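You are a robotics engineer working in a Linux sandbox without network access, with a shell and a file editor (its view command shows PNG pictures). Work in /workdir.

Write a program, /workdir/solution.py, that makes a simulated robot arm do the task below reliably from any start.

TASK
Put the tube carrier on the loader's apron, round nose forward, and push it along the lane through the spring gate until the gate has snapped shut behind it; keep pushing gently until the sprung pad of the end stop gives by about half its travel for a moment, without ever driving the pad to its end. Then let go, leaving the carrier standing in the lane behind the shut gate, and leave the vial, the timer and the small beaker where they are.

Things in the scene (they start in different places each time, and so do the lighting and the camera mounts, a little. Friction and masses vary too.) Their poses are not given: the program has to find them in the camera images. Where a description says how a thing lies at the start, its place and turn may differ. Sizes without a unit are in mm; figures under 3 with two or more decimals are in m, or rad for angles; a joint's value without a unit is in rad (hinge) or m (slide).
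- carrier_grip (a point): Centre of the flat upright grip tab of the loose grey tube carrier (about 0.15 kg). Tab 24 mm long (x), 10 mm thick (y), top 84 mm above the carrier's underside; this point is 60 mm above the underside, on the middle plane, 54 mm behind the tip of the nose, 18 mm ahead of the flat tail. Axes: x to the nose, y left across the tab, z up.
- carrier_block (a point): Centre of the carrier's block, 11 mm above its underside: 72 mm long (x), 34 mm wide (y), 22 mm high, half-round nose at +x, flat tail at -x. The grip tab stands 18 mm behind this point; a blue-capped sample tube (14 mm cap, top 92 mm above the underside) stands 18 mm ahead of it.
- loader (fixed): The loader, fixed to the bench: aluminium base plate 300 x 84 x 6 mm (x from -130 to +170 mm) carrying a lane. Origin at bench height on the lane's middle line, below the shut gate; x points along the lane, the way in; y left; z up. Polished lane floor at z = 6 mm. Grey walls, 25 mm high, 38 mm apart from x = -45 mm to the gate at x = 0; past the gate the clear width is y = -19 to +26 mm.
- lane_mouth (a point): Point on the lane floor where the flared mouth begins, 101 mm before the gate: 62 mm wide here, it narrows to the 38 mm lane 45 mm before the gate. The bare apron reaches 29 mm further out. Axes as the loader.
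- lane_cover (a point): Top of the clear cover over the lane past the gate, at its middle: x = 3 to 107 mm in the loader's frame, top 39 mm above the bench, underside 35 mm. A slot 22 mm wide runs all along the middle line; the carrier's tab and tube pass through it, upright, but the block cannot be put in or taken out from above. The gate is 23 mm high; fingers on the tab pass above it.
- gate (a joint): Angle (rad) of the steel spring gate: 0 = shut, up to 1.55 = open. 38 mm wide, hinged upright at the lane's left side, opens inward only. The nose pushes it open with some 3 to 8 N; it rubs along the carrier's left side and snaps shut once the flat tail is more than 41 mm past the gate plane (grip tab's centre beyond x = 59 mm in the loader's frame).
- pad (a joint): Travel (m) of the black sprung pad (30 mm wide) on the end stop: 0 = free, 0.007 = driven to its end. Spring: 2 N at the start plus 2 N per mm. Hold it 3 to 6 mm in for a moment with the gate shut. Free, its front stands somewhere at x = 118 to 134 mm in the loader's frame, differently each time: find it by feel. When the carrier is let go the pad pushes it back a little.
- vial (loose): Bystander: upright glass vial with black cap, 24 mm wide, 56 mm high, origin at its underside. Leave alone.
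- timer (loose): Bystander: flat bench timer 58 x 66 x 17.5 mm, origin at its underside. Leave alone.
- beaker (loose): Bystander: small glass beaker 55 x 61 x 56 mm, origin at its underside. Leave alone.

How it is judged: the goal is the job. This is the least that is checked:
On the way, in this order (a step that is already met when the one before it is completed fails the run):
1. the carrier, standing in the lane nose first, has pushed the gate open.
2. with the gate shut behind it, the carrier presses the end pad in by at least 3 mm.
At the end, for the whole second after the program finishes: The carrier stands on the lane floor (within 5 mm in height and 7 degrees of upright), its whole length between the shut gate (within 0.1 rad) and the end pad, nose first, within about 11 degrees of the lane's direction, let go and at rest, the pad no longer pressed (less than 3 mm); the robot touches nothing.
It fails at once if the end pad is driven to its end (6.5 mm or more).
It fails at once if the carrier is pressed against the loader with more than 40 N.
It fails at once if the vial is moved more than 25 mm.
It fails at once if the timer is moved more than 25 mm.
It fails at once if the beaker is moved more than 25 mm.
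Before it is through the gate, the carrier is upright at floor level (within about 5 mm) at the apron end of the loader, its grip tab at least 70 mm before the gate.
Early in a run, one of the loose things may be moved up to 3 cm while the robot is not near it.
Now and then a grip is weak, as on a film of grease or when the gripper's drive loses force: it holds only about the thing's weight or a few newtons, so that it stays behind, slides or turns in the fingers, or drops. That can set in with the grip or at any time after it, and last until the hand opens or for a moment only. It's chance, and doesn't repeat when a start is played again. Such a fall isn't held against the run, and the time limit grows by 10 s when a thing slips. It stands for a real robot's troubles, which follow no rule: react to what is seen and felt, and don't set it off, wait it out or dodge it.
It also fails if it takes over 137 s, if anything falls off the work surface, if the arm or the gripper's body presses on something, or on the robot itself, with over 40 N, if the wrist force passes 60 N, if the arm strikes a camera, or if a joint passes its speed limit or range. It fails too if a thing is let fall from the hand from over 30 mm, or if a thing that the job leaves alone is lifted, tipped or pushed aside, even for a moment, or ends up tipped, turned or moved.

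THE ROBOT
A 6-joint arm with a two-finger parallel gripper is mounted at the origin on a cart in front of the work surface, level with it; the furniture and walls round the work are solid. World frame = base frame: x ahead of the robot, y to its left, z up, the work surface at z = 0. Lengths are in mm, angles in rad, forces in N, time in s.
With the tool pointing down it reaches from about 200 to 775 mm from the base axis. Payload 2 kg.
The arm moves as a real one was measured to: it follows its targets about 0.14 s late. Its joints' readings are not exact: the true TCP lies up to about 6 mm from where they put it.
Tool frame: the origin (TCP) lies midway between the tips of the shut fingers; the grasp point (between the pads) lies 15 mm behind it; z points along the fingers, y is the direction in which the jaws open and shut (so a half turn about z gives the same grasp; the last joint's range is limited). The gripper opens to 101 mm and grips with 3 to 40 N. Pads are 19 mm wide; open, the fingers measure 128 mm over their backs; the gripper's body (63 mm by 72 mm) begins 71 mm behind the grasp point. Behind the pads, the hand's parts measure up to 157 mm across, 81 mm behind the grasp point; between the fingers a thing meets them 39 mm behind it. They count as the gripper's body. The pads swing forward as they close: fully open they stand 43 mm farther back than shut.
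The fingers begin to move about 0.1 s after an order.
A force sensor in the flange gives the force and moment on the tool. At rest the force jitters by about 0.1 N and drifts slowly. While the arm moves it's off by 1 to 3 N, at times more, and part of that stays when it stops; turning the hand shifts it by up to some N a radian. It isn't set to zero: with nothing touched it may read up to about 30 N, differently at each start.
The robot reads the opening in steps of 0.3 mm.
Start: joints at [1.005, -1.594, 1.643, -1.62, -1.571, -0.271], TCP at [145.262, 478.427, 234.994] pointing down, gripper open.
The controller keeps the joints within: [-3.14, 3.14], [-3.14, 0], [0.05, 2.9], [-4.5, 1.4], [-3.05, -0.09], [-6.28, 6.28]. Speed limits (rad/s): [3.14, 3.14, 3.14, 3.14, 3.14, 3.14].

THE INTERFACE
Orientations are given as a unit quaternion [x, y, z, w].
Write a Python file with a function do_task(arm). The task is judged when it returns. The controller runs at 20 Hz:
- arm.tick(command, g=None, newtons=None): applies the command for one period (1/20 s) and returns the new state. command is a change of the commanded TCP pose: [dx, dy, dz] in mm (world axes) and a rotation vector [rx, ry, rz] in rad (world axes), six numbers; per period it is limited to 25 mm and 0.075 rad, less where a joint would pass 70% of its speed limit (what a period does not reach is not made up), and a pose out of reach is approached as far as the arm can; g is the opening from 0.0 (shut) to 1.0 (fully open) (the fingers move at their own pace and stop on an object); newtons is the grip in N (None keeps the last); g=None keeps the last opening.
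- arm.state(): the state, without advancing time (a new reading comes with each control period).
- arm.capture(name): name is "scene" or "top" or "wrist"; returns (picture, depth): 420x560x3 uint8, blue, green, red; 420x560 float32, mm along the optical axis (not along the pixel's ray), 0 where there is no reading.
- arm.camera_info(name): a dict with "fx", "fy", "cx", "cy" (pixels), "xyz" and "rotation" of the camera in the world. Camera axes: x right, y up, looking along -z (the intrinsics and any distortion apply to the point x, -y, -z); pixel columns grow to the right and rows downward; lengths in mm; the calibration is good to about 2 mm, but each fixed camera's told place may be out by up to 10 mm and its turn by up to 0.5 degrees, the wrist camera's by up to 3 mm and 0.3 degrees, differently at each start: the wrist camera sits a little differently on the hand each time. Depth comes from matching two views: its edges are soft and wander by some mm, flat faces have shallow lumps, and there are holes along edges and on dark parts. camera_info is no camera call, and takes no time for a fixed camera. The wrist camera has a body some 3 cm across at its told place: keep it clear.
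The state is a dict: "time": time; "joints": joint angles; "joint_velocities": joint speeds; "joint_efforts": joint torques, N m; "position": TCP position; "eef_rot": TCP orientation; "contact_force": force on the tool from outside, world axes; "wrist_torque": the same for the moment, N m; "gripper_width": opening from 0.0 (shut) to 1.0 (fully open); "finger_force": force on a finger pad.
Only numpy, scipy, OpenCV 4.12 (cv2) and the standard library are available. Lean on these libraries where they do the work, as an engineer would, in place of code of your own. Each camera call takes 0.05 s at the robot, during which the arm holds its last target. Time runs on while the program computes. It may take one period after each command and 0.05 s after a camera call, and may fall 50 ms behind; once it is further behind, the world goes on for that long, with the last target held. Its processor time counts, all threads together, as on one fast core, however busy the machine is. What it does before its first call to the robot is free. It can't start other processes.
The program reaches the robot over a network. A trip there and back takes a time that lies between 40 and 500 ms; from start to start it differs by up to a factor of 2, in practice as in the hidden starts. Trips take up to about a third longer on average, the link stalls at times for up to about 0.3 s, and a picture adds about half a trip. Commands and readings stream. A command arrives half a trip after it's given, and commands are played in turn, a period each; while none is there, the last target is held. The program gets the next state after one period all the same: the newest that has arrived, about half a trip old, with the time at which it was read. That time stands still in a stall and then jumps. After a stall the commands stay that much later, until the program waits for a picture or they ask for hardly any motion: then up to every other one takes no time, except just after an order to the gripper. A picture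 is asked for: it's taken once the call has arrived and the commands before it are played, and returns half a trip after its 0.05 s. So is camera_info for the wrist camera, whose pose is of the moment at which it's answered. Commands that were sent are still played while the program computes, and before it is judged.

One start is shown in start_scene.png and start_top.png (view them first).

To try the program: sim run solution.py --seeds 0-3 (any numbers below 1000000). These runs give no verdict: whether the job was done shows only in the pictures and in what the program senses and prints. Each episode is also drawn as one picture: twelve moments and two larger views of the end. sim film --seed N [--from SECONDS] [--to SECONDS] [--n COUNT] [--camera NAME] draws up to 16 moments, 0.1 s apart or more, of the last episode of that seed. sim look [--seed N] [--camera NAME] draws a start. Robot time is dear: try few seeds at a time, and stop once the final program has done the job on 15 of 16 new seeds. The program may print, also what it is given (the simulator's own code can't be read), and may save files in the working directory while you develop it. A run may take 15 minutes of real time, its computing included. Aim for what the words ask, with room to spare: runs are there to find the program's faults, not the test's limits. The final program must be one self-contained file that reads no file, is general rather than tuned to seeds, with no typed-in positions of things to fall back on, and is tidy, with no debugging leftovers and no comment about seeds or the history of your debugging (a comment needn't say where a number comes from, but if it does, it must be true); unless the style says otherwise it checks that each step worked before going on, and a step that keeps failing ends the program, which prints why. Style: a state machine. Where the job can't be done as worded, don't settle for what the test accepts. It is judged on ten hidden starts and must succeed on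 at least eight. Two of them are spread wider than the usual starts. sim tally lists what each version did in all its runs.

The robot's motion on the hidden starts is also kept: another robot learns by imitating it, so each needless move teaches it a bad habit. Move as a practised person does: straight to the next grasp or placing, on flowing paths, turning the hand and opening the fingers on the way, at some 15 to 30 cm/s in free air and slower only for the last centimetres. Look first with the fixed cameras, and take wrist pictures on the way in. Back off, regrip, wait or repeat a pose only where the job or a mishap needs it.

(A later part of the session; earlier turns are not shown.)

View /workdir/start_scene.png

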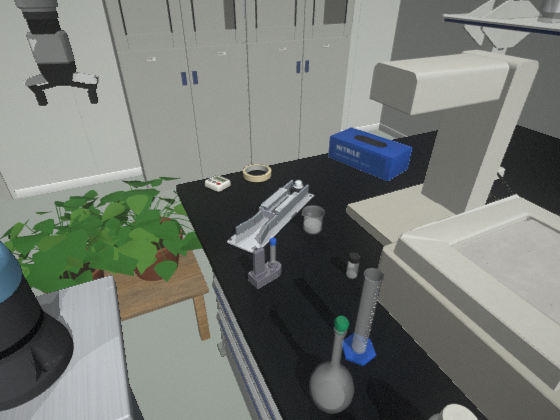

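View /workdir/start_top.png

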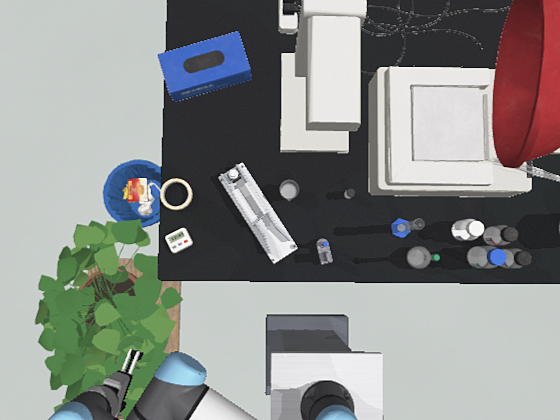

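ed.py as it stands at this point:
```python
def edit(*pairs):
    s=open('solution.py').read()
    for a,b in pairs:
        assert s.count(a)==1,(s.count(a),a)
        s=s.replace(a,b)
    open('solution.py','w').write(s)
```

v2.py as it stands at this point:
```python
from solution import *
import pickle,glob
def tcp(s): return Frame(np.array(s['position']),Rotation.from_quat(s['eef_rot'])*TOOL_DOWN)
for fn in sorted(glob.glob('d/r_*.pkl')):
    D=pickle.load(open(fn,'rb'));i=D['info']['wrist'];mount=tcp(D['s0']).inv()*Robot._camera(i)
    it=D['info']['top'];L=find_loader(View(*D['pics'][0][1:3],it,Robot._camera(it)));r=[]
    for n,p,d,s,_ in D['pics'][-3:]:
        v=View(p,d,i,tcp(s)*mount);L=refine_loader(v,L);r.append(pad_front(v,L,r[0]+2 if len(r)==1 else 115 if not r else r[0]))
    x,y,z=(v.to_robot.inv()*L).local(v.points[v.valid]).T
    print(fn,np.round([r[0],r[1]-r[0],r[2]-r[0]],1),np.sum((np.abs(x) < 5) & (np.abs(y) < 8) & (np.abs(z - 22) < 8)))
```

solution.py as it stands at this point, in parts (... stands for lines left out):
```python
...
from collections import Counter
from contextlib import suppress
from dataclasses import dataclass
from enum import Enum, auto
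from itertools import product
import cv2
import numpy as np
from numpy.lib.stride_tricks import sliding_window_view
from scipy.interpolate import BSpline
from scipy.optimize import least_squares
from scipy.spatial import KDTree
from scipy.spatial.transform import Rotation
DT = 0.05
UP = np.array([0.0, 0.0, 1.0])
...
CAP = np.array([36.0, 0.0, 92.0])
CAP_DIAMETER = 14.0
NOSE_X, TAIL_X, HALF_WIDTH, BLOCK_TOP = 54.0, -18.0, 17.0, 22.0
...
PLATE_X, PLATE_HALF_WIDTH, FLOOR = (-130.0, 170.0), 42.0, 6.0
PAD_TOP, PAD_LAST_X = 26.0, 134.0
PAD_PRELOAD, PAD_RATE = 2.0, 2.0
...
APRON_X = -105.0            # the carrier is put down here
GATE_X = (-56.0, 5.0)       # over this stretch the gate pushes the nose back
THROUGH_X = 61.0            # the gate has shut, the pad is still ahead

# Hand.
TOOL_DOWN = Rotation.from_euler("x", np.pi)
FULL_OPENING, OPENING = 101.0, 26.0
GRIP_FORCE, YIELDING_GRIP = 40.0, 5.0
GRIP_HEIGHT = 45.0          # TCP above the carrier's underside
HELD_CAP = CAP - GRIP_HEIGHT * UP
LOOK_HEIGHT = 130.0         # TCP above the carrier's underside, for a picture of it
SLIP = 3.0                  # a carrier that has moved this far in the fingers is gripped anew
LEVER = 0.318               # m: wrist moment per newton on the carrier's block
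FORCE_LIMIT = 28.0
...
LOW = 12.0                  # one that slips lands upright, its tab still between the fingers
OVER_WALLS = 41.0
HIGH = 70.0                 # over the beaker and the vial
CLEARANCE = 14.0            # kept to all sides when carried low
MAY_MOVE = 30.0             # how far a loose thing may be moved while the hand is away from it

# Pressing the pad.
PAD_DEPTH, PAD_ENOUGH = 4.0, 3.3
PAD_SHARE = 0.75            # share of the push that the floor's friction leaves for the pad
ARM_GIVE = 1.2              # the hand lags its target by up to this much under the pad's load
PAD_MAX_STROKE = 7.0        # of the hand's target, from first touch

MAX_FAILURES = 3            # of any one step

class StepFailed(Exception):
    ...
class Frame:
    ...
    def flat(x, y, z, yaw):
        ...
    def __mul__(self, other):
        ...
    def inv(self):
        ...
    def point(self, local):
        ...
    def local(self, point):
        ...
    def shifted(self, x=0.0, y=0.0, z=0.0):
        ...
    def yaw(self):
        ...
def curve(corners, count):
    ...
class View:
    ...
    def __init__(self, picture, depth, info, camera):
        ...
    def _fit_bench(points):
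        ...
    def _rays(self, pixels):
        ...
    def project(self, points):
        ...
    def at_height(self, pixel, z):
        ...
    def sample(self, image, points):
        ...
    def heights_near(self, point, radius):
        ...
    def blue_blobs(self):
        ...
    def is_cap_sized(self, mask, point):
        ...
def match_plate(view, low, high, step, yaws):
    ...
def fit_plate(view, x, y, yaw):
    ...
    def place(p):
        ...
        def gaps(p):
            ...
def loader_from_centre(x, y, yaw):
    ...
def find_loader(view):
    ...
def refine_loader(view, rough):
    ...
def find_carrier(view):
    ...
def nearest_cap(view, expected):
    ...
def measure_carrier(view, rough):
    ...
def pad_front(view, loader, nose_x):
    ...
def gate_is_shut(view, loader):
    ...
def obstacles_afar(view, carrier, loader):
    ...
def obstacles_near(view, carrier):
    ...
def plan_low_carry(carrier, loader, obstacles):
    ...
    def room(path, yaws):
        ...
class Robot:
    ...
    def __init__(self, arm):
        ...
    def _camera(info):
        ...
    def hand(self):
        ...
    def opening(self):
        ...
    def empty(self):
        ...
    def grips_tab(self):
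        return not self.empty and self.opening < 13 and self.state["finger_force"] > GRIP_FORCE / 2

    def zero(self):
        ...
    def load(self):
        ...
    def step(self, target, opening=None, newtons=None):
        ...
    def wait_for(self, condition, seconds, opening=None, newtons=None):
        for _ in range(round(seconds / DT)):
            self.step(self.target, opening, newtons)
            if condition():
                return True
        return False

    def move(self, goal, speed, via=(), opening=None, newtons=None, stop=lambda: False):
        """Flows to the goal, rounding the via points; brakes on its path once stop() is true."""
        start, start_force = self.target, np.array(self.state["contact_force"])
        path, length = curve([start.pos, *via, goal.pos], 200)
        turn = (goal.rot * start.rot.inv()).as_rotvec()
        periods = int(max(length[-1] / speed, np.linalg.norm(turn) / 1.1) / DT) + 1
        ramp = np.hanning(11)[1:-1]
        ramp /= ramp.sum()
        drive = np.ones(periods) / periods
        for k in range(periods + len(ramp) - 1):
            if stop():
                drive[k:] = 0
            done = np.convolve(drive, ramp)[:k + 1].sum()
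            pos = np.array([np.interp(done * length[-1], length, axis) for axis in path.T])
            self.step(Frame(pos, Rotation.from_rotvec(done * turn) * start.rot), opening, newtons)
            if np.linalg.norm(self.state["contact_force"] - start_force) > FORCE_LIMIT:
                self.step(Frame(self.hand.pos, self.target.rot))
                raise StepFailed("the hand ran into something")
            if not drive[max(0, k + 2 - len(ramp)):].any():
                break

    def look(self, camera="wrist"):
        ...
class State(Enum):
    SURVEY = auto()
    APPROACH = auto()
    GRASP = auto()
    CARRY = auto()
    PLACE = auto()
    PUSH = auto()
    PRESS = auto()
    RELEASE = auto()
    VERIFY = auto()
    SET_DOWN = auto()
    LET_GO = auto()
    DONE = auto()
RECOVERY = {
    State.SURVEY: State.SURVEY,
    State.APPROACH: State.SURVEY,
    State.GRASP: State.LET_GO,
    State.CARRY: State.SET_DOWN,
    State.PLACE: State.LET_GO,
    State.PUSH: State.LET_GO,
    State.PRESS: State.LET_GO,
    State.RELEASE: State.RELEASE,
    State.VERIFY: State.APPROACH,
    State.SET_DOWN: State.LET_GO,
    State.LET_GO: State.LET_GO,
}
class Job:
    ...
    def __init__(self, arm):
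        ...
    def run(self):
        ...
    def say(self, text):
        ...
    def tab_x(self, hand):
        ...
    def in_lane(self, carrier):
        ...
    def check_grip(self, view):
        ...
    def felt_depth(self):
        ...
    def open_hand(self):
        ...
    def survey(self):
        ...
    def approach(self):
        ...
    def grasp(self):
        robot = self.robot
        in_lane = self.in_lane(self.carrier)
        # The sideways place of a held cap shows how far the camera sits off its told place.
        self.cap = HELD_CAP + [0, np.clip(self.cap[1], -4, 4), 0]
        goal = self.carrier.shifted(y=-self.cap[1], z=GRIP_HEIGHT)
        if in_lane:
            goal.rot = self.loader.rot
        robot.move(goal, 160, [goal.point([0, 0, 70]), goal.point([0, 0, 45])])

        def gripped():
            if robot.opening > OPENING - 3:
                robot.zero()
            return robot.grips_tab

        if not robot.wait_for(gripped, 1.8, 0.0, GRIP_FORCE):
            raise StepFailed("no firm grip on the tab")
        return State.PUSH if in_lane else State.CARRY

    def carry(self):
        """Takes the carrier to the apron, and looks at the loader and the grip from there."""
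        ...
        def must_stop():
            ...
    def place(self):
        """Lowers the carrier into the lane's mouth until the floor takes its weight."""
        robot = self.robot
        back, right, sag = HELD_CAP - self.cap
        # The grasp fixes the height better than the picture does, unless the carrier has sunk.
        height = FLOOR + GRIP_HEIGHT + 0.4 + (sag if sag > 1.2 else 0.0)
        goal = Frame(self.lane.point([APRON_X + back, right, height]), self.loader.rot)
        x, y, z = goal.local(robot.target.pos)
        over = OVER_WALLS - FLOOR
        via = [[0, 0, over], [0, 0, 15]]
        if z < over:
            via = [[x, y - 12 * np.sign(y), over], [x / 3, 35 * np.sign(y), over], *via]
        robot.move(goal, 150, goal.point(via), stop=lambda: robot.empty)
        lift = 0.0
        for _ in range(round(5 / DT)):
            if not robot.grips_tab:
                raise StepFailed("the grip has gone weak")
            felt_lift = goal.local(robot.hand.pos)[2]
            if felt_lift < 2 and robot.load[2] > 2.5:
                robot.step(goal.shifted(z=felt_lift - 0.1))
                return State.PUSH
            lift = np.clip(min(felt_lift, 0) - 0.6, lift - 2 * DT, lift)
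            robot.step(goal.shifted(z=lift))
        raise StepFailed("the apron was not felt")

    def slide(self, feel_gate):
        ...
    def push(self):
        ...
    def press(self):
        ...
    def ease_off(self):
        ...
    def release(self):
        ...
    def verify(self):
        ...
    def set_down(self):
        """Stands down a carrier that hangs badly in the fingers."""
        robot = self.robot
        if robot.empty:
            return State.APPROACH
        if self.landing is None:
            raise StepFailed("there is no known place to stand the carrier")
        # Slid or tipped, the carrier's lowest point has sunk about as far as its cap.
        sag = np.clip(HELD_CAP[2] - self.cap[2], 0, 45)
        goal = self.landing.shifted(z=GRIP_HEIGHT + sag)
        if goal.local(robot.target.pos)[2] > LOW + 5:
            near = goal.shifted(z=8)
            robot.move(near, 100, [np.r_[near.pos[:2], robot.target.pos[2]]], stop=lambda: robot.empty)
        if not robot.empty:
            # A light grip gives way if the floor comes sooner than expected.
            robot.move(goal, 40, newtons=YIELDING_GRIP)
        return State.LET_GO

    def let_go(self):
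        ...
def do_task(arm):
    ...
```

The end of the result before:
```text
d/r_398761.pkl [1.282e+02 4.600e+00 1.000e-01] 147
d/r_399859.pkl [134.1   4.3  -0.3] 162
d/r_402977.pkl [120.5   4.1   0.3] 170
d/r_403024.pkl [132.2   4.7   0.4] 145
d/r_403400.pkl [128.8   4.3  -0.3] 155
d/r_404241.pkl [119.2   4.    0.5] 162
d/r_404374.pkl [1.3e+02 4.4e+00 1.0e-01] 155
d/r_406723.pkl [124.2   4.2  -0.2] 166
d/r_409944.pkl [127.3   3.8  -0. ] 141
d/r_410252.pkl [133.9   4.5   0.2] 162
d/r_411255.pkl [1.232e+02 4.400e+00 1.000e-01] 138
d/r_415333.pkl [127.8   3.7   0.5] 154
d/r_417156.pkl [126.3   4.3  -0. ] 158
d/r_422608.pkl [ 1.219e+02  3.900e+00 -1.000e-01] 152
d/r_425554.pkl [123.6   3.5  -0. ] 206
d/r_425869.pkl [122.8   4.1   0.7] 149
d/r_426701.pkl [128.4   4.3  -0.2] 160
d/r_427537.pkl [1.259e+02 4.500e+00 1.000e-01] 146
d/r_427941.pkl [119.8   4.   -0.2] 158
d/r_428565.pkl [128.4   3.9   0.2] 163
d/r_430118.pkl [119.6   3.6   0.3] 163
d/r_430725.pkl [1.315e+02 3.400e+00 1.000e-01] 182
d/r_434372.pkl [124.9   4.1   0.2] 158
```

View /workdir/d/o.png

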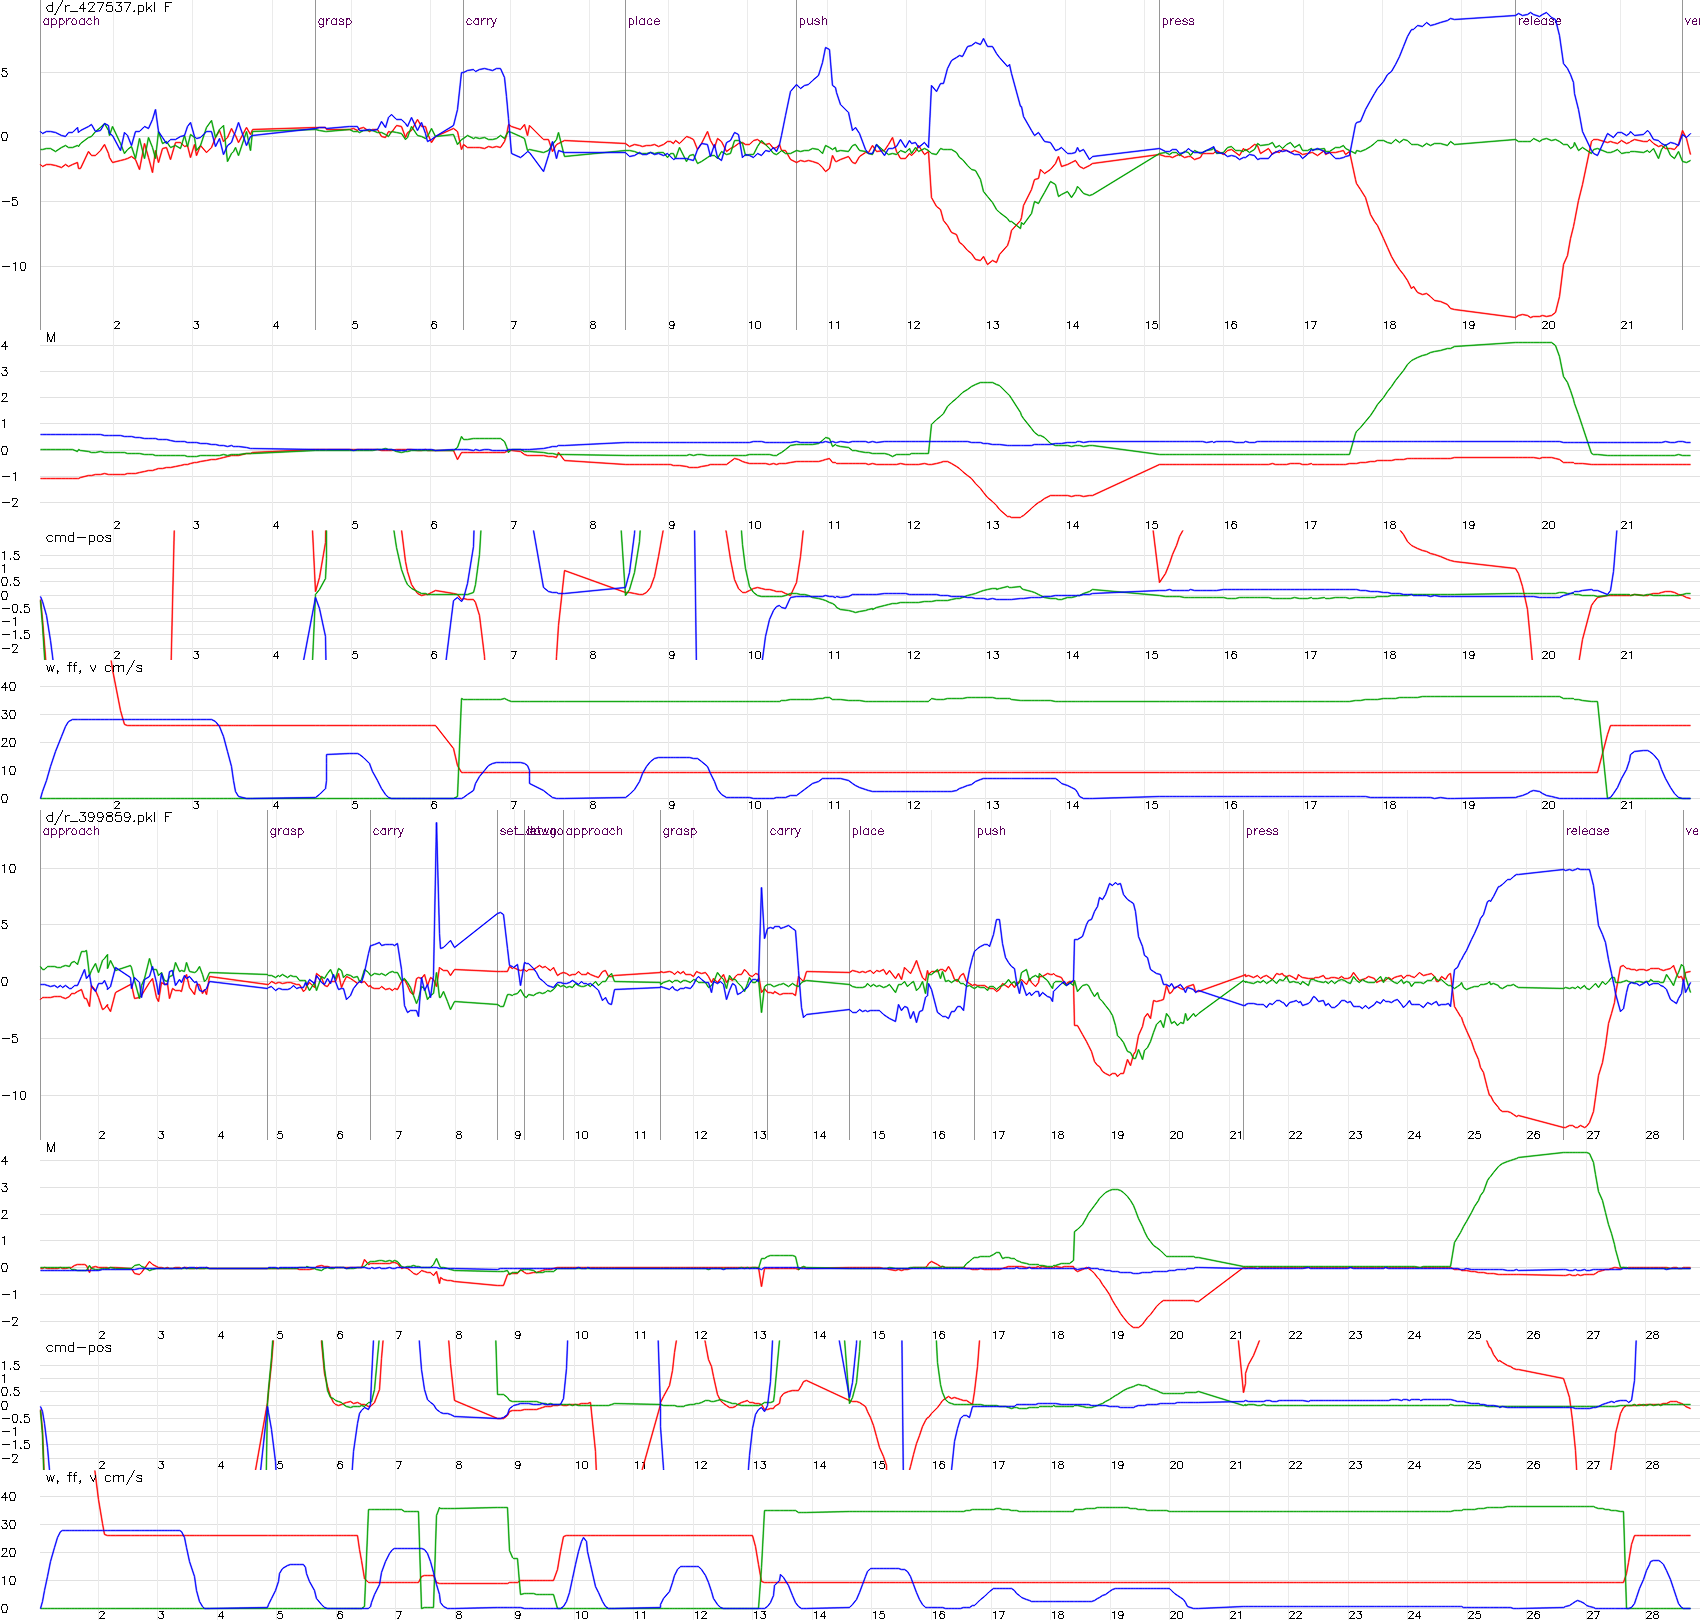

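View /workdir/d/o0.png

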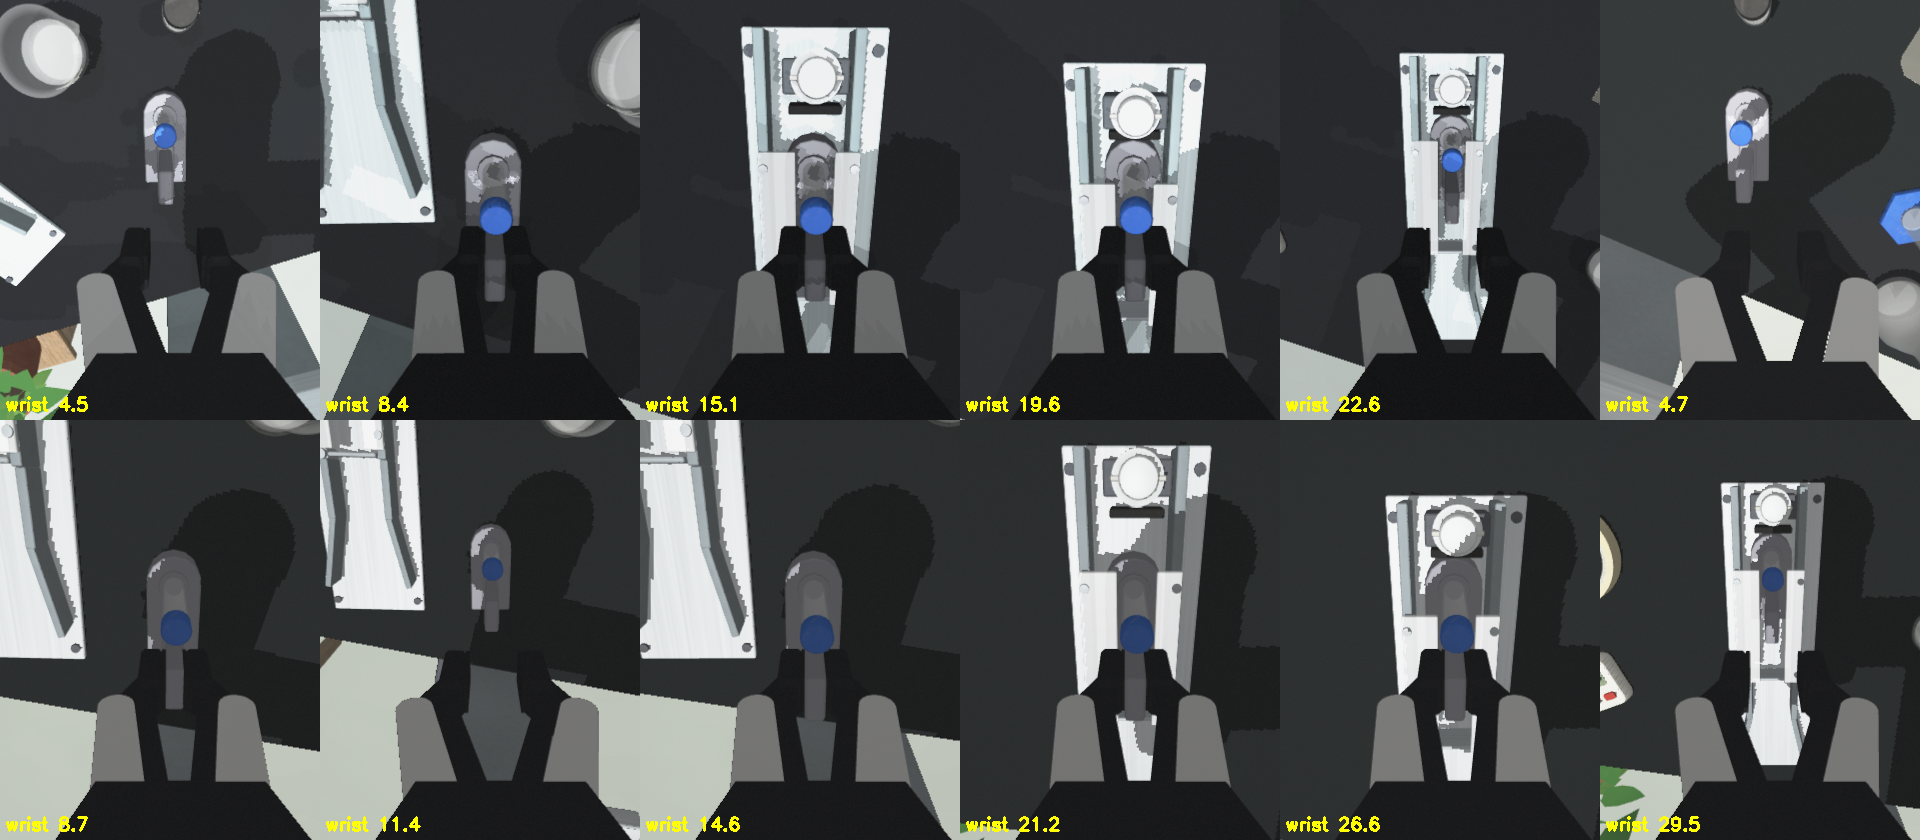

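```bash
cd /workdir; python3 - <<'E'
from ed import edit
edit(("GRIP_FORCE, YIELDING_GRIP = 40.0, 5.0","FIRM_GRIP, LIGHT_GRIP, YIELDING_GRIP = 40.0, 13.0, 5.0"),
('self.state["finger_force"] > GRIP_FORCE / 2','self.state["finger_force"] > 0.6 * LIGHT_GRIP'),
("0.0, GRIP_FORCE)","0.0, FIRM_GRIP)"),
("        robot.move(goal, 150, goal.point(via), stop","        # Lightly held, a carrier that meets the floor early gives way in the fingers.\n        robot.move(goal, 150, goal.point(via), newtons=LIGHT_GRIP, stop"),
("felt_lift - 0.1))","felt_lift - 0.1), newtons=FIRM_GRIP)"),
("PAD_DEPTH, PAD_ENOUGH = 4.0, 3.3","PAD_DEPTH, PAD_ENOUGH = 3.9, 3.3"))
E
cat > drop.py <<'E'

_t=_Rec.tick
def _tick(s,c,g=None,newtons=None):
    h=int(abs(s.info['top']['xyz'][0]*1000))
    tag,k,kind={398761:('place',15,1),422608:('push',30,0),399859:('press',50,0),411255:('place',12,0),427537:('place',19,1),426701:('push',55,0)}.get(h,('',0,0))
    if s.tag==tag:
        s.n=getattr(s,'n',0)+1
        if s.n==k: print('weak in',tag,k,'kind',kind)
        if kind:
            if k<=s.n<k+1: g=.105
            if s.n==k+1: g=0.
        elif s.n==k: s.weak=True
    if g: s.weak=False
    if getattr(s,'weak',False): newtons=3
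    return _t(s,c,g,newtons)
_Rec.tick=_tick
E
cat solution.py rec.py drop.py > dev2.py;  sim run dev2.py --seeds 16-22 | grep -v drawn| tee last2.txt
```

```text
seed 16: ran (31.55 s, 0.23 s of it while the program computed)
  peaks (forces smoothed over 0.04 s; joint_speed as a share of its limit): {'wrist_N': 34.42, 'joint_speed': 0.25}
  printed:
    weak in place 15 kind 1
    [ 14.9 s] PLACE failed: the apron was not felt
    [ 27.2 s] pad pressed in: 4.1 mm by feel, 4.0 mm by sight
    [ 30.0 s] done: gate shut, nose 0.5 mm from the free pad, 0.3 mm and -0.3 degrees off the lane's middle line
    log d/r_398761.pkl
seed 17: ran (36.82 s, 0.23 s of it while the program computed)
  peaks (forces smoothed over 0.04 s; joint_speed as a share of its limit): {'wrist_N': 39.58, 'joint_speed': 0.24}
  printed:
    [ 11.7 s] PUSH failed: the carrier is jammed
    weak in push 30 kind 0
    [ 19.1 s] PUSH failed: the carrier has slipped 8 mm back and -0 mm down
    [ 32.0 s] pad pressed in: 4.1 mm by feel, 3.8 mm by sight
    [ 35.2 s] done: gate shut, nose 0.3 mm from the free pad, 0.7 mm and -0.6 degrees off the lane's middle line
    log d/r_422608.pkl
seed 18: ran (35.01 s, 0.18 s of it while the program computed)
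  peaks (forces smoothed over 0.04 s; joint_speed as a share of its limit): {'wrist_N': 33.83, 'joint_speed': 0.24}
  printed:
    [ 10.7 s] PUSH failed: the carrier is jammed
    weak in press 50 kind 0
    [ 22.9 s] pad pressed in: 0.4 mm by feel, 0.1 mm by sight
    [ 22.9 s] PRESS failed: the grip has gone weak
    [ 30.5 s] pad pressed in: 4.2 mm by feel, 4.4 mm by sight
    [ 33.4 s] done: gate shut, nose -0.2 mm from the free pad, 1.2 mm and 0.3 degrees off the lane's middle line
    log d/r_399859.pkl
seed 19: ran (26.32 s, 0.17 s of it while the program computed)
  peaks (forces smoothed over 0.04 s; joint_speed as a share of its limit): {'wrist_N': 16.73, 'joint_speed': 0.22}
  printed:
    weak in place 12 kind 0
    [  9.3 s] PLACE failed: the grip has gone weak
    [ 21.8 s] pad pressed in: 4.0 mm by feel, 4.1 mm by sight
    [ 24.7 s] done: gate shut, nose -0.3 mm from the free pad, 3.0 mm and -0.7 degrees off the lane's middle line
    log d/r_411255.pkl
seed 20: ran (22.42 s, 0.17 s of it while the program computed)
  peaks (forces smoothed over 0.04 s; joint_speed as a share of its limit): {'wrist_N': 18.49, 'joint_speed': 0.26}
  printed:
    [ 18.2 s] pad pressed in: 4.1 mm by feel, 3.8 mm by sight
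    [ 20.9 s] done: gate shut, nose 0.4 mm from the free pad, 1.7 mm and -0.5 degrees off the lane's middle line
    log d/r_434372.pkl
seed 21: ran (26.92 s, 0.17 s of it while the program computed)
  peaks (forces smoothed over 0.04 s; joint_speed as a share of its limit): {'wrist_N': 18.21, 'joint_speed': 0.25}
  printed:
    weak in push 55 kind 0
    [ 14.0 s] PUSH failed: the grip has gone weak
    [ 22.8 s] pad pressed in: 4.1 mm by feel, 4.1 mm by sight
    [ 25.4 s] done: gate shut, nose 0.3 mm from the free pad, -1.2 mm and -0.2 degrees off the lane's middle line
    log d/r_426701.pkl
seed 22: ran (27.56 s, 0.23 s of it while the program computed)
  peaks (forces smoothed over 0.04 s; joint_speed as a share of its limit): {'wrist_N': 34.19, 'joint_speed': 0.25}
  printed:
    weak in place 19 kind 1
    [  9.9 s] PLACE failed: the grip has gone weak
    [ 23.0 s] pad pressed in: 4.2 mm by feel, 4.3 mm by sight
    [ 26.0 s] done: gate shut, nose 0.3 mm from the free pad, -0.5 mm and 1.2 degrees off the lane's middle line
    log d/r_427537.pkl
7 run
```

```bash
cd /workdir; cat > v2.py <<'E'
import pickle,sys,numpy as np
for fn in sys.argv[1:]:
    T=pickle.load(open(fn,'rb'))['ticks'];k=[j for j,t in enumerate(T) if t['tag']=='place'];print(fn)
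    F0=T[k[0]]['contact_force'][2]
    print(' '.join('%.1f/%.1f/%.0f/g%.0f'%(t['cmd'][2],t['position'][2],t['contact_force'][2]-F0,t['finger_force']) for t in T[k[0]+22:k[0]+62]))
E
python3 v2.py $(grep -o 'd/r_.*pkl' last2.txt)
```

```text
d/r_398761.pkl
59.5/91.5/-0/g12 57.9/91.7/0/g12 57.2/91.8/1/g0 57.1/91.8/7/g13 57.0/91.5/11/g15 56.9/87.6/2/g13 56.8/83.0/-1/g12 56.7/77.0/-0/g12 56.6/72.2/-1/g12 56.5/67.4/31/g17 56.5/65.1/35/g18 56.5/63.4/35/g18 56.5/62.8/35/g18 56.5/61.6/35/g18 56.5/60.6/35/g18 56.5/60.1/35/g18 56.5/60.0/35/g18 56.5/59.8/35/g18 56.5/59.6/36/g18 56.5/59.5/36/g18 56.5/59.5/36/g18 56.5/59.5/36/g18 56.5/59.5/36/g18 56.5/59.4/36/g18 56.5/59.5/36/g18 56.5/59.5/36/g18 56.5/59.5/36/g18 56.5/59.5/36/g18 56.5/59.5/36/g18 56.5/59.5/36/g18 56.5/59.5/36/g18 56.5/59.5/36/g18 56.5/59.5/36/g18 56.5/59.5/36/g18 56.5/59.5/36/g18 56.5/59.5/36/g18 56.5/59.5/36/g18 56.5/59.5/36/g18 56.5/59.5/36/g18 56.5/59.5/36/g18
d/r_422608.pkl
57.6/91.5/0/g14 57.5/84.1/-0/g14 57.5/77.9/-0/g14 57.5/74.0/-1/g14 57.5/69.7/-0/g14 57.5/65.4/0/g14 57.5/60.9/10/g16 57.5/59.9/28/g19 59.8/59.8/31/g18 59.8/59.7/33/g18 59.8/59.7/35/g18 59.8/59.7/39/g18 59.8/59.6/40/g18 59.8/59.6/40/g18 59.8/59.6/37/g17 59.8/59.5/37/g17 59.8/59.5/38/g17 59.8/59.5/38/g17 59.8/59.6/40/g34 59.8/59.6/36/g33 59.8/59.8/14/g33 59.8/59.9/7/g34 59.8/59.9/6/g34 59.8/59.8/2/g0 59.8/59.7/2/g0 60.0/59.7/2/g0 61.2/59.8/2/g0 64.0/59.8/2/g0 69.2/59.8/2/g0 76.9/59.8/2/g0 87.0/59.8/2/g0 98.8/59.8/2/g0 111.3/59.8/2/g0 123.0/59.8/2/g0 133.1/59.8/2/g0 140.9/59.8/2/g0 144.7/59.8/2/g0 144.7/60.0/2/g0 144.7/60.4/2/g0 144.7/61.2/2/g0
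d/r_399859.pkl
59.1/90.8/1/g15 57.5/91.2/0/g15 56.9/91.4/-0/g15 56.8/91.4/1/g15 56.7/91.1/0/g15 56.6/90.1/2/g15 56.5/87.1/1/g15 56.4/86.4/1/g15 56.3/81.5/0/g15 56.2/71.3/-0/g15 56.2/66.4/-0/g15 56.2/62.1/0/g15 56.2/59.9/28/g19 56.2/59.4/31/g17 56.2/58.9/31/g17 56.2/58.6/32/g17 58.5/58.5/32/g17 58.5/58.4/31/g17 58.5/58.1/32/g17 58.5/58.0/32/g17 58.5/58.0/32/g17 58.5/58.0/33/g17 58.5/58.0/33/g17 58.5/58.0/33/g17 58.5/58.0/33/g17 58.5/58.1/31/g34 58.5/58.3/12/g33 58.5/58.4/4/g34 58.5/58.4/2/g0 58.5/58.4/2/g0 58.8/58.5/2/g0 59.9/58.5/2/g0 62.7/58.5/2/g0 67.9/58.5/2/g0 75.6/58.5/2/g0 85.7/58.5/2/g0 97.4/58.5/2/g0 109.8/58.5/2/g0 121.5/58.5/2/g0 131.6/58.5/2/g0
d/r_411255.pkl
55.5/89.0/1/g4 54.9/89.3/-0/g4 54.7/89.4/0/g4 54.7/89.0/1/g4 54.7/87.4/1/g4 54.7/84.0/1/g4 54.7/80.4/1/g4 54.7/74.5/-0/g4 54.7/69.3/-1/g4 54.7/65.2/-0/g4 54.7/61.2/0/g4 54.7/60.7/0/g4 54.7/58.0/0/g4 54.7/55.6/0/g4 54.7/55.1/2/g0 54.7/54.9/2/g0 55.0/54.8/2/g0 56.1/54.8/2/g0 59.0/54.8/2/g0 64.2/54.7/2/g0 72.1/54.7/2/g0 82.3/54.7/2/g0 94.2/54.7/2/g0 106.8/54.7/2/g0 118.7/54.7/2/g0 128.9/54.7/2/g0 136.8/54.7/2/g0 139.6/54.9/2/g0 139.6/55.6/2/g0 139.6/57.0/1/g0 139.6/60.0/0/g0 139.6/64.1/0/g0 139.6/73.9/0/g0 139.6/83.6/1/g0 139.5/139.6/2/g0 138.8/139.6/2/g0 137.2/139.6/2/g0 134.1/139.6/2/g0 129.6/139.6/2/g0 123.5/139.6/2/g0
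d/r_434372.pkl
59.7/91.9/-0/g12 58.0/91.9/0/g12 57.4/91.1/1/g12 57.2/89.8/1/g12 57.1/85.3/1/g12 57.0/79.0/0/g12 56.9/74.2/0/g12 56.8/72.3/1/g12 56.7/63.9/-0/g12 56.6/61.0/-0/g12 56.6/59.2/0/g12 56.6/58.3/0/g12 56.6/57.6/0/g12 56.6/57.2/0/g12 56.6/57.0/0/g12 56.5/56.9/0/g12 56.4/56.7/0/g12 56.3/56.6/1/g12 56.2/56.6/2/g12 56.1/56.6/2/g12 56.0/56.6/2/g12 56.0/56.6/2/g12 56.0/56.6/2/g12 56.0/56.6/3/g12 56.5/56.5/3/g12 56.5/56.5/3/g12 56.5/56.4/3/g12 56.5/56.3/4/g12 56.5/56.2/3/g12 56.5/56.1/3/g12 56.5/56.2/4/g35 56.6/56.2/4/g36 56.6/56.3/2/g35 56.6/56.3/1/g35 56.6/56.3/1/g35 56.7/56.3/1/g35 56.7/56.3/0/g35 56.7/56.4/0/g35 56.7/56.4/0/g35 56.7/56.4/-0/g35
d/r_426701.pkl
58.0/90.3/1/g12 56.4/90.3/0/g12 55.8/89.6/1/g12 55.6/87.8/1/g12 55.5/83.9/2/g12 55.4/79.6/1/g12 55.3/73.0/0/g12 55.2/67.7/-0/g12 55.1/64.7/-1/g12 55.0/59.7/-1/g12 55.0/58.0/-0/g12 55.0/56.6/0/g12 55.0/56.1/0/g12 55.0/55.7/1/g12 55.0/55.4/1/g12 54.9/55.3/3/g12 55.2/55.3/5/g13 55.2/55.3/6/g13 55.2/55.3/6/g13 55.2/55.3/6/g13 55.3/55.3/6/g13 55.3/55.3/6/g13 55.3/55.3/20/g38 55.4/55.4/8/g35 55.4/55.4/6/g35 55.4/55.4/7/g35 55.5/55.4/7/g35 55.5/55.4/6/g35 55.6/55.4/5/g35 55.6/55.4/4/g35 55.6/55.4/4/g34 55.7/55.4/3/g34 55.7/55.5/3/g34 55.7/55.5/3/g34 55.7/55.5/3/g34 55.7/55.5/3/g34 55.7/55.6/2/g34 55.8/55.6/2/g34 55.8/55.6/2/g34 55.8/55.6/2/g34
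d/r_427537.pkl
57.4/89.5/1/g12 55.8/89.7/-0/g12 55.2/89.8/-1/g12 55.0/89.6/1/g12 54.9/88.4/1/g12 54.8/85.6/2/g12 54.7/81.8/3/g0 54.7/76.3/-2/g13 54.7/71.5/-0/g13 54.7/66.1/36/g18 54.7/63.2/36/g18 54.7/61.2/36/g18 54.7/59.5/36/g18 54.7/58.4/36/g18 54.7/57.8/36/g18 54.7/57.5/36/g18 54.7/57.3/36/g18 54.7/57.2/36/g18 54.7/57.2/8/g1 54.7/55.6/1/g0 54.7/54.9/2/g0 55.0/54.8/2/g0 56.1/54.7/2/g0 58.9/54.7/2/g0 64.1/54.7/2/g0 71.9/54.7/2/g0 82.0/54.7/2/g0 93.9/54.7/2/g0 106.3/54.7/2/g0 118.2/54.7/2/g0 128.3/54.7/2/g0 136.1/54.8/2/g0 139.6/54.8/2/g0 139.6/55.3/1/g0 139.6/59.3/1/g0 139.6/64.0/0/g0 139.6/68.4/1/g0 139.6/76.7/1/g0 139.6/92.4/0/g0 139.5/139.6/2/g0
```

```bash
cd /workdir; python3 - <<'E'
from ed import edit
edit(("FIRM_GRIP, LIGHT_GRIP, YIELDING_GRIP = 40.0, 13.0, 5.0","FIRM_GRIP = 40.0            # for pushing\nLIGHT_GRIP = 11.0           # for carrying: a carrier that meets something gives way in the fingers"),
("0.0, FIRM_GRIP)","0.0, FIRM_GRIP if in_lane else LIGHT_GRIP)"),
("        # Lightly held, a carrier that meets the floor early gives way in the fingers.\n",""),
("newtons=LIGHT_GRIP, stop","stop"),
('''            if felt_lift < 2 and robot.load[2] > 2.5:
''','''            if felt_lift >= 2 and robot.load[2] > 12:
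                raise StepFailed("the carrier has met the loader too early")
            if felt_lift < 2 and robot.load[2] > 2.5:
'''),
('''            # A light grip gives way if the floor comes sooner than expected.
            robot.move(goal, 40, newtons=YIELDING_GRIP)''','''            robot.move(goal.shifted(z=0.5), 40)'''),
("def move(self, goal, speed, via=(), opening=None, newtons=None, stop","def move(self, goal, speed, via=(), opening=None, stop"),
("start.rot), opening, newtons)","start.rot), opening)"),
)
E
sed -i 's/422608:(.push.,30,0),399859:(.press.,50,0),//; s/,426701:(.push.,55,0)//' drop.py
cat solution.py rec.py drop.py > dev2.py;  sim run dev2.py --seeds 16-18,22-24 | grep -v drawn| tee last2.txt;  python3 v2.py $(grep -o 'd/r_.*pkl' last2.txt)
```

```text
seed 16: ran (26.81 s, 0.21 s of it while the program computed)
  peaks (forces smoothed over 0.04 s; joint_speed as a share of its limit): {'wrist_N': 29.02, 'joint_speed': 0.25}
  printed:
    weak in place 15 kind 1
    [ 10.2 s] PLACE failed: the carrier has met the loader too early
    [ 22.4 s] pad pressed in: 4.1 mm by feel, 4.0 mm by sight
    [ 25.2 s] done: gate shut, nose 0.6 mm from the free pad, 0.6 mm and -0.2 degrees off the lane's middle line
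    log d/r_398761.pkl
seed 17: ran (25.97 s, 0.18 s of it while the program computed)
  peaks (forces smoothed over 0.04 s; joint_speed as a share of its limit): {'wrist_N': 16.8, 'joint_speed': 0.24}
  printed:
    [ 21.2 s] pad pressed in: 4.1 mm by feel, 3.8 mm by sight
    [ 24.3 s] done: gate shut, nose 0.5 mm from the free pad, 1.2 mm and -0.4 degrees off the lane's middle line
    log d/r_422608.pkl
seed 18: ran (25.77 s, 0.17 s of it while the program computed)
  peaks (forces smoothed over 0.04 s; joint_speed as a share of its limit): {'wrist_N': 17.16, 'joint_speed': 0.24}
  printed:
    [ 21.3 s] pad pressed in: 4.1 mm by feel, 4.6 mm by sight
    [ 24.2 s] done: gate shut, nose -0.2 mm from the free pad, 1.6 mm and 0.2 degrees off the lane's middle line
    log d/r_399859.pkl
seed 22: ran (32.77 s, 0.23 s of it while the program computed)
  peaks (forces smoothed over 0.04 s; joint_speed as a share of its limit): {'wrist_N': 29.29, 'joint_speed': 0.25}
  printed:
    [  8.4 s] CARRY failed: the carrier has slipped -2 mm back and 5 mm down
    weak in place 19 kind 1
    [ 15.8 s] PLACE failed: the grip has gone weak
    [ 28.3 s] pad pressed in: 4.0 mm by feel, 4.2 mm by sight
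    [ 31.1 s] done: gate shut, nose -0.0 mm from the free pad, -0.8 mm and 0.8 degrees off the lane's middle line
    log d/r_427537.pkl
seed 23: ran (23.82 s, 0.18 s of it while the program computed)
  peaks (forces smoothed over 0.04 s; joint_speed as a share of its limit): {'wrist_N': 17.78, 'joint_speed': 0.22}
  printed:
    [ 19.4 s] pad pressed in: 4.1 mm by feel, 4.6 mm by sight
    [ 22.3 s] done: gate shut, nose -0.2 mm from the free pad, -1.1 mm and 0.8 degrees off the lane's middle line
    log d/r_410553.pkl
seed 24: ran (25.43 s, 0.18 s of it while the program computed)
  peaks (forces smoothed over 0.04 s; joint_speed as a share of its limit): {'wrist_N': 16.01, 'joint_speed': 0.21}
  printed:
    [ 20.6 s] pad pressed in: 4.0 mm by feel, 4.5 mm by sight
    [ 23.8 s] done: gate shut, nose -0.3 mm from the free pad, 2.1 mm and -0.2 degrees off the lane's middle line
    log d/r_424469.pkl
6 run
d/r_398761.pkl
59.5/91.5/-0/g12 57.9/91.7/0/g12 57.2/91.8/1/g0 57.1/91.8/7/g12 57.0/91.5/11/g13 56.9/87.4/1/g10 56.8/82.8/-0/g10 56.7/76.9/-0/g10 56.6/72.2/-1/g10 56.5/67.3/26/g14 56.5/64.8/30/g15 56.5/62.9/30/g15 56.5/62.4/30/g15 56.5/61.1/30/g15 56.5/60.2/30/g15 56.5/59.7/30/g15 56.5/59.5/30/g15 56.5/59.4/30/g15 56.5/59.2/30/g15 56.5/58.9/2/g0 56.5/57.2/1/g0 56.7/56.7/1/g0 57.9/56.5/2/g0 60.7/56.5/2/g0 65.9/56.5/2/g0 73.6/56.5/2/g0 83.7/56.5/2/g0 95.5/56.5/2/g0 107.9/56.5/2/g0 119.7/56.5/2/g0 129.8/56.6/2/g0 137.6/56.9/1/g0 141.4/58.0/0/g0 141.4/60.5/-0/g0 141.4/62.4/-0/g0 141.4/67.8/-1/g0 141.4/76.9/-0/g0 141.4/90.5/-0/g0 141.4/100.7/-0/g0 141.3/141.4/2/g0
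d/r_422608.pkl
57.6/91.5/1/g11 57.5/84.1/-0/g11 57.5/77.9/-0/g11 57.5/73.1/-1/g11 57.5/69.7/-0/g11 57.5/65.4/-0/g11 57.5/60.8/-0/g11 57.5/59.4/-0/g11 57.5/58.6/0/g11 57.5/58.3/0/g11 57.5/58.0/0/g11 57.4/57.8/1/g11 57.3/57.6/1/g11 57.2/57.6/1/g11 57.1/57.5/1/g11 57.0/57.4/1/g11 56.9/57.3/1/g11 56.8/57.3/1/g11 56.7/57.3/1/g11 56.7/57.3/1/g11 56.7/57.3/1/g11 56.7/57.3/1/g11 56.7/57.3/1/g11 56.7/57.3/1/g11 56.7/57.2/1/g11 56.6/57.2/1/g11 56.6/57.1/1/g11 56.5/57.1/4/g11 57.0/57.0/6/g12 57.0/57.0/6/g12 57.0/57.0/8/g12 57.0/57.0/8/g12 57.0/57.0/8/g12 57.0/57.0/8/g12 57.1/57.0/9/g12 57.1/57.0/9/g12 57.1/57.0/9/g12 57.2/57.0/10/g12 57.2/57.0/10/g12 57.3/57.1/11/g36
d/r_399859.pkl
59.1/90.8/1/g14 57.5/91.2/0/g14 56.9/91.4/-0/g14 56.8/91.4/1/g14 56.7/91.1/0/g14 56.6/90.0/2/g14 56.5/87.1/1/g14 56.4/86.4/1/g14 56.3/81.5/0/g14 56.2/71.3/-0/g14 56.2/66.4/-0/g14 56.2/62.1/-1/g14 56.2/59.7/-0/g14 56.2/58.2/-0/g14 56.2/57.2/-0/g14 56.2/56.8/-0/g14 56.2/56.7/0/g14 56.1/56.5/-0/g14 56.0/56.2/-0/g14 55.9/56.1/0/g14 55.8/56.1/1/g14 55.7/56.1/1/g14 55.6/56.1/1/g14 55.5/56.1/1/g14 55.5/56.1/1/g14 55.5/56.1/1/g14 55.5/56.1/1/g14 55.5/56.0/2/g14 55.4/56.0/3/g15 55.4/56.0/4/g15 55.9/56.0/5/g15 55.9/56.0/7/g15 55.9/56.0/7/g15 55.9/56.0/8/g15 56.0/55.9/11/g16 56.0/55.9/11/g16 56.0/55.9/11/g16 56.0/55.9/11/g16 56.1/56.0/11/g36 56.1/56.1/10/g36
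d/r_427537.pkl
57.3/89.3/1/g11 55.8/89.6/-0/g11 55.1/89.8/0/g11 55.0/89.8/-0/g11 54.9/89.7/1/g11 54.8/88.0/1/g11 54.7/86.1/1/g11 54.6/81.6/2/g0 54.6/73.2/0/g12 54.6/71.4/1/g12 54.6/67.9/5/g13 54.6/62.0/31/g15 54.6/60.2/31/g15 54.6/58.8/31/g15 54.6/57.9/31/g15 54.6/57.4/31/g15 54.6/57.1/31/g15 54.6/57.0/31/g15 54.6/56.8/31/g15 54.6/56.3/1/g0 54.6/55.2/1/g0 54.9/54.8/2/g0 56.0/54.6/2/g0 58.8/54.6/2/g0 64.0/54.6/2/g0 71.8/54.6/2/g0 81.9/54.6/2/g0 93.7/54.6/2/g0 106.1/54.6/2/g0 117.9/54.6/2/g0 128.0/54.6/2/g0 135.8/54.8/2/g0 139.5/55.5/2/g0 139.5/58.1/1/g0 139.5/59.2/1/g0 139.5/64.9/1/g0 139.5/78.0/1/g0 139.5/81.1/1/g0 139.5/91.1/1/g0 139.4/139.5/2/g0
d/r_410553.pkl
59.5/91.7/1/g13 57.8/91.8/-0/g13 57.2/91.8/-0/g13 57.1/91.4/0/g13 57.0/90.2/2/g13 56.9/87.9/2/g13 56.8/84.3/1/g13 56.7/78.8/-0/g13 56.6/71.2/-0/g13 56.5/66.4/-0/g13 56.5/62.6/-1/g13 56.5/60.0/-1/g13 56.5/59.0/-1/g13 56.5/58.0/-0/g13 56.5/57.4/0/g13 56.5/57.0/0/g13 56.4/56.7/0/g13 56.3/56.5/0/g13 56.2/56.5/1/g13 56.1/56.4/2/g13 56.0/56.4/2/g13 55.9/56.4/2/g13 55.8/56.4/2/g13 55.8/56.4/2/g13 55.8/56.4/2/g13 55.8/56.4/3/g13 56.3/56.4/4/g13 56.3/56.4/5/g13 56.3/56.4/6/g13 56.4/56.4/7/g14 56.4/56.3/9/g14 56.4/56.3/11/g14 56.4/56.3/11/g14 56.4/56.3/11/g14 56.5/56.3/12/g14 56.5/56.5/8/g35 56.5/56.5/6/g35 56.5/56.5/6/g35 56.6/56.5/6/g35 56.6/56.5/5/g35
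d/r_424469.pkl
53.8/86.4/0/g10 53.2/87.1/-0/g10 53.0/87.5/0/g10 52.9/87.7/1/g10 52.8/87.5/1/g10 52.7/86.5/2/g10 52.6/83.8/1/g10 52.5/79.5/1/g10 52.4/75.9/1/g10 52.4/70.3/1/g10 52.4/65.9/1/g10 52.4/61.3/0/g10 52.4/58.4/-1/g10 52.4/56.0/-0/g10 52.4/55.4/-0/g10 52.4/54.1/0/g10 52.4/53.4/0/g10 52.4/53.0/1/g10 52.4/52.8/1/g10 52.3/52.6/0/g10 52.2/52.4/1/g10 52.1/52.4/1/g10 52.0/52.4/1/g10 51.9/52.3/1/g10 51.8/52.3/1/g10 51.7/52.3/1/g10 51.7/52.3/1/g10 51.7/52.3/1/g10 51.7/52.3/1/g10 51.7/52.3/1/g10 51.7/52.3/1/g10 51.7/52.3/1/g10 51.7/52.2/1/g10 51.6/52.1/1/g10 51.5/52.0/1/g10 51.4/52.0/1/g10 51.4/51.9/3/g10 51.8/51.9/5/g10 51.8/51.9/5/g10 51.8/51.9/5/g10
```

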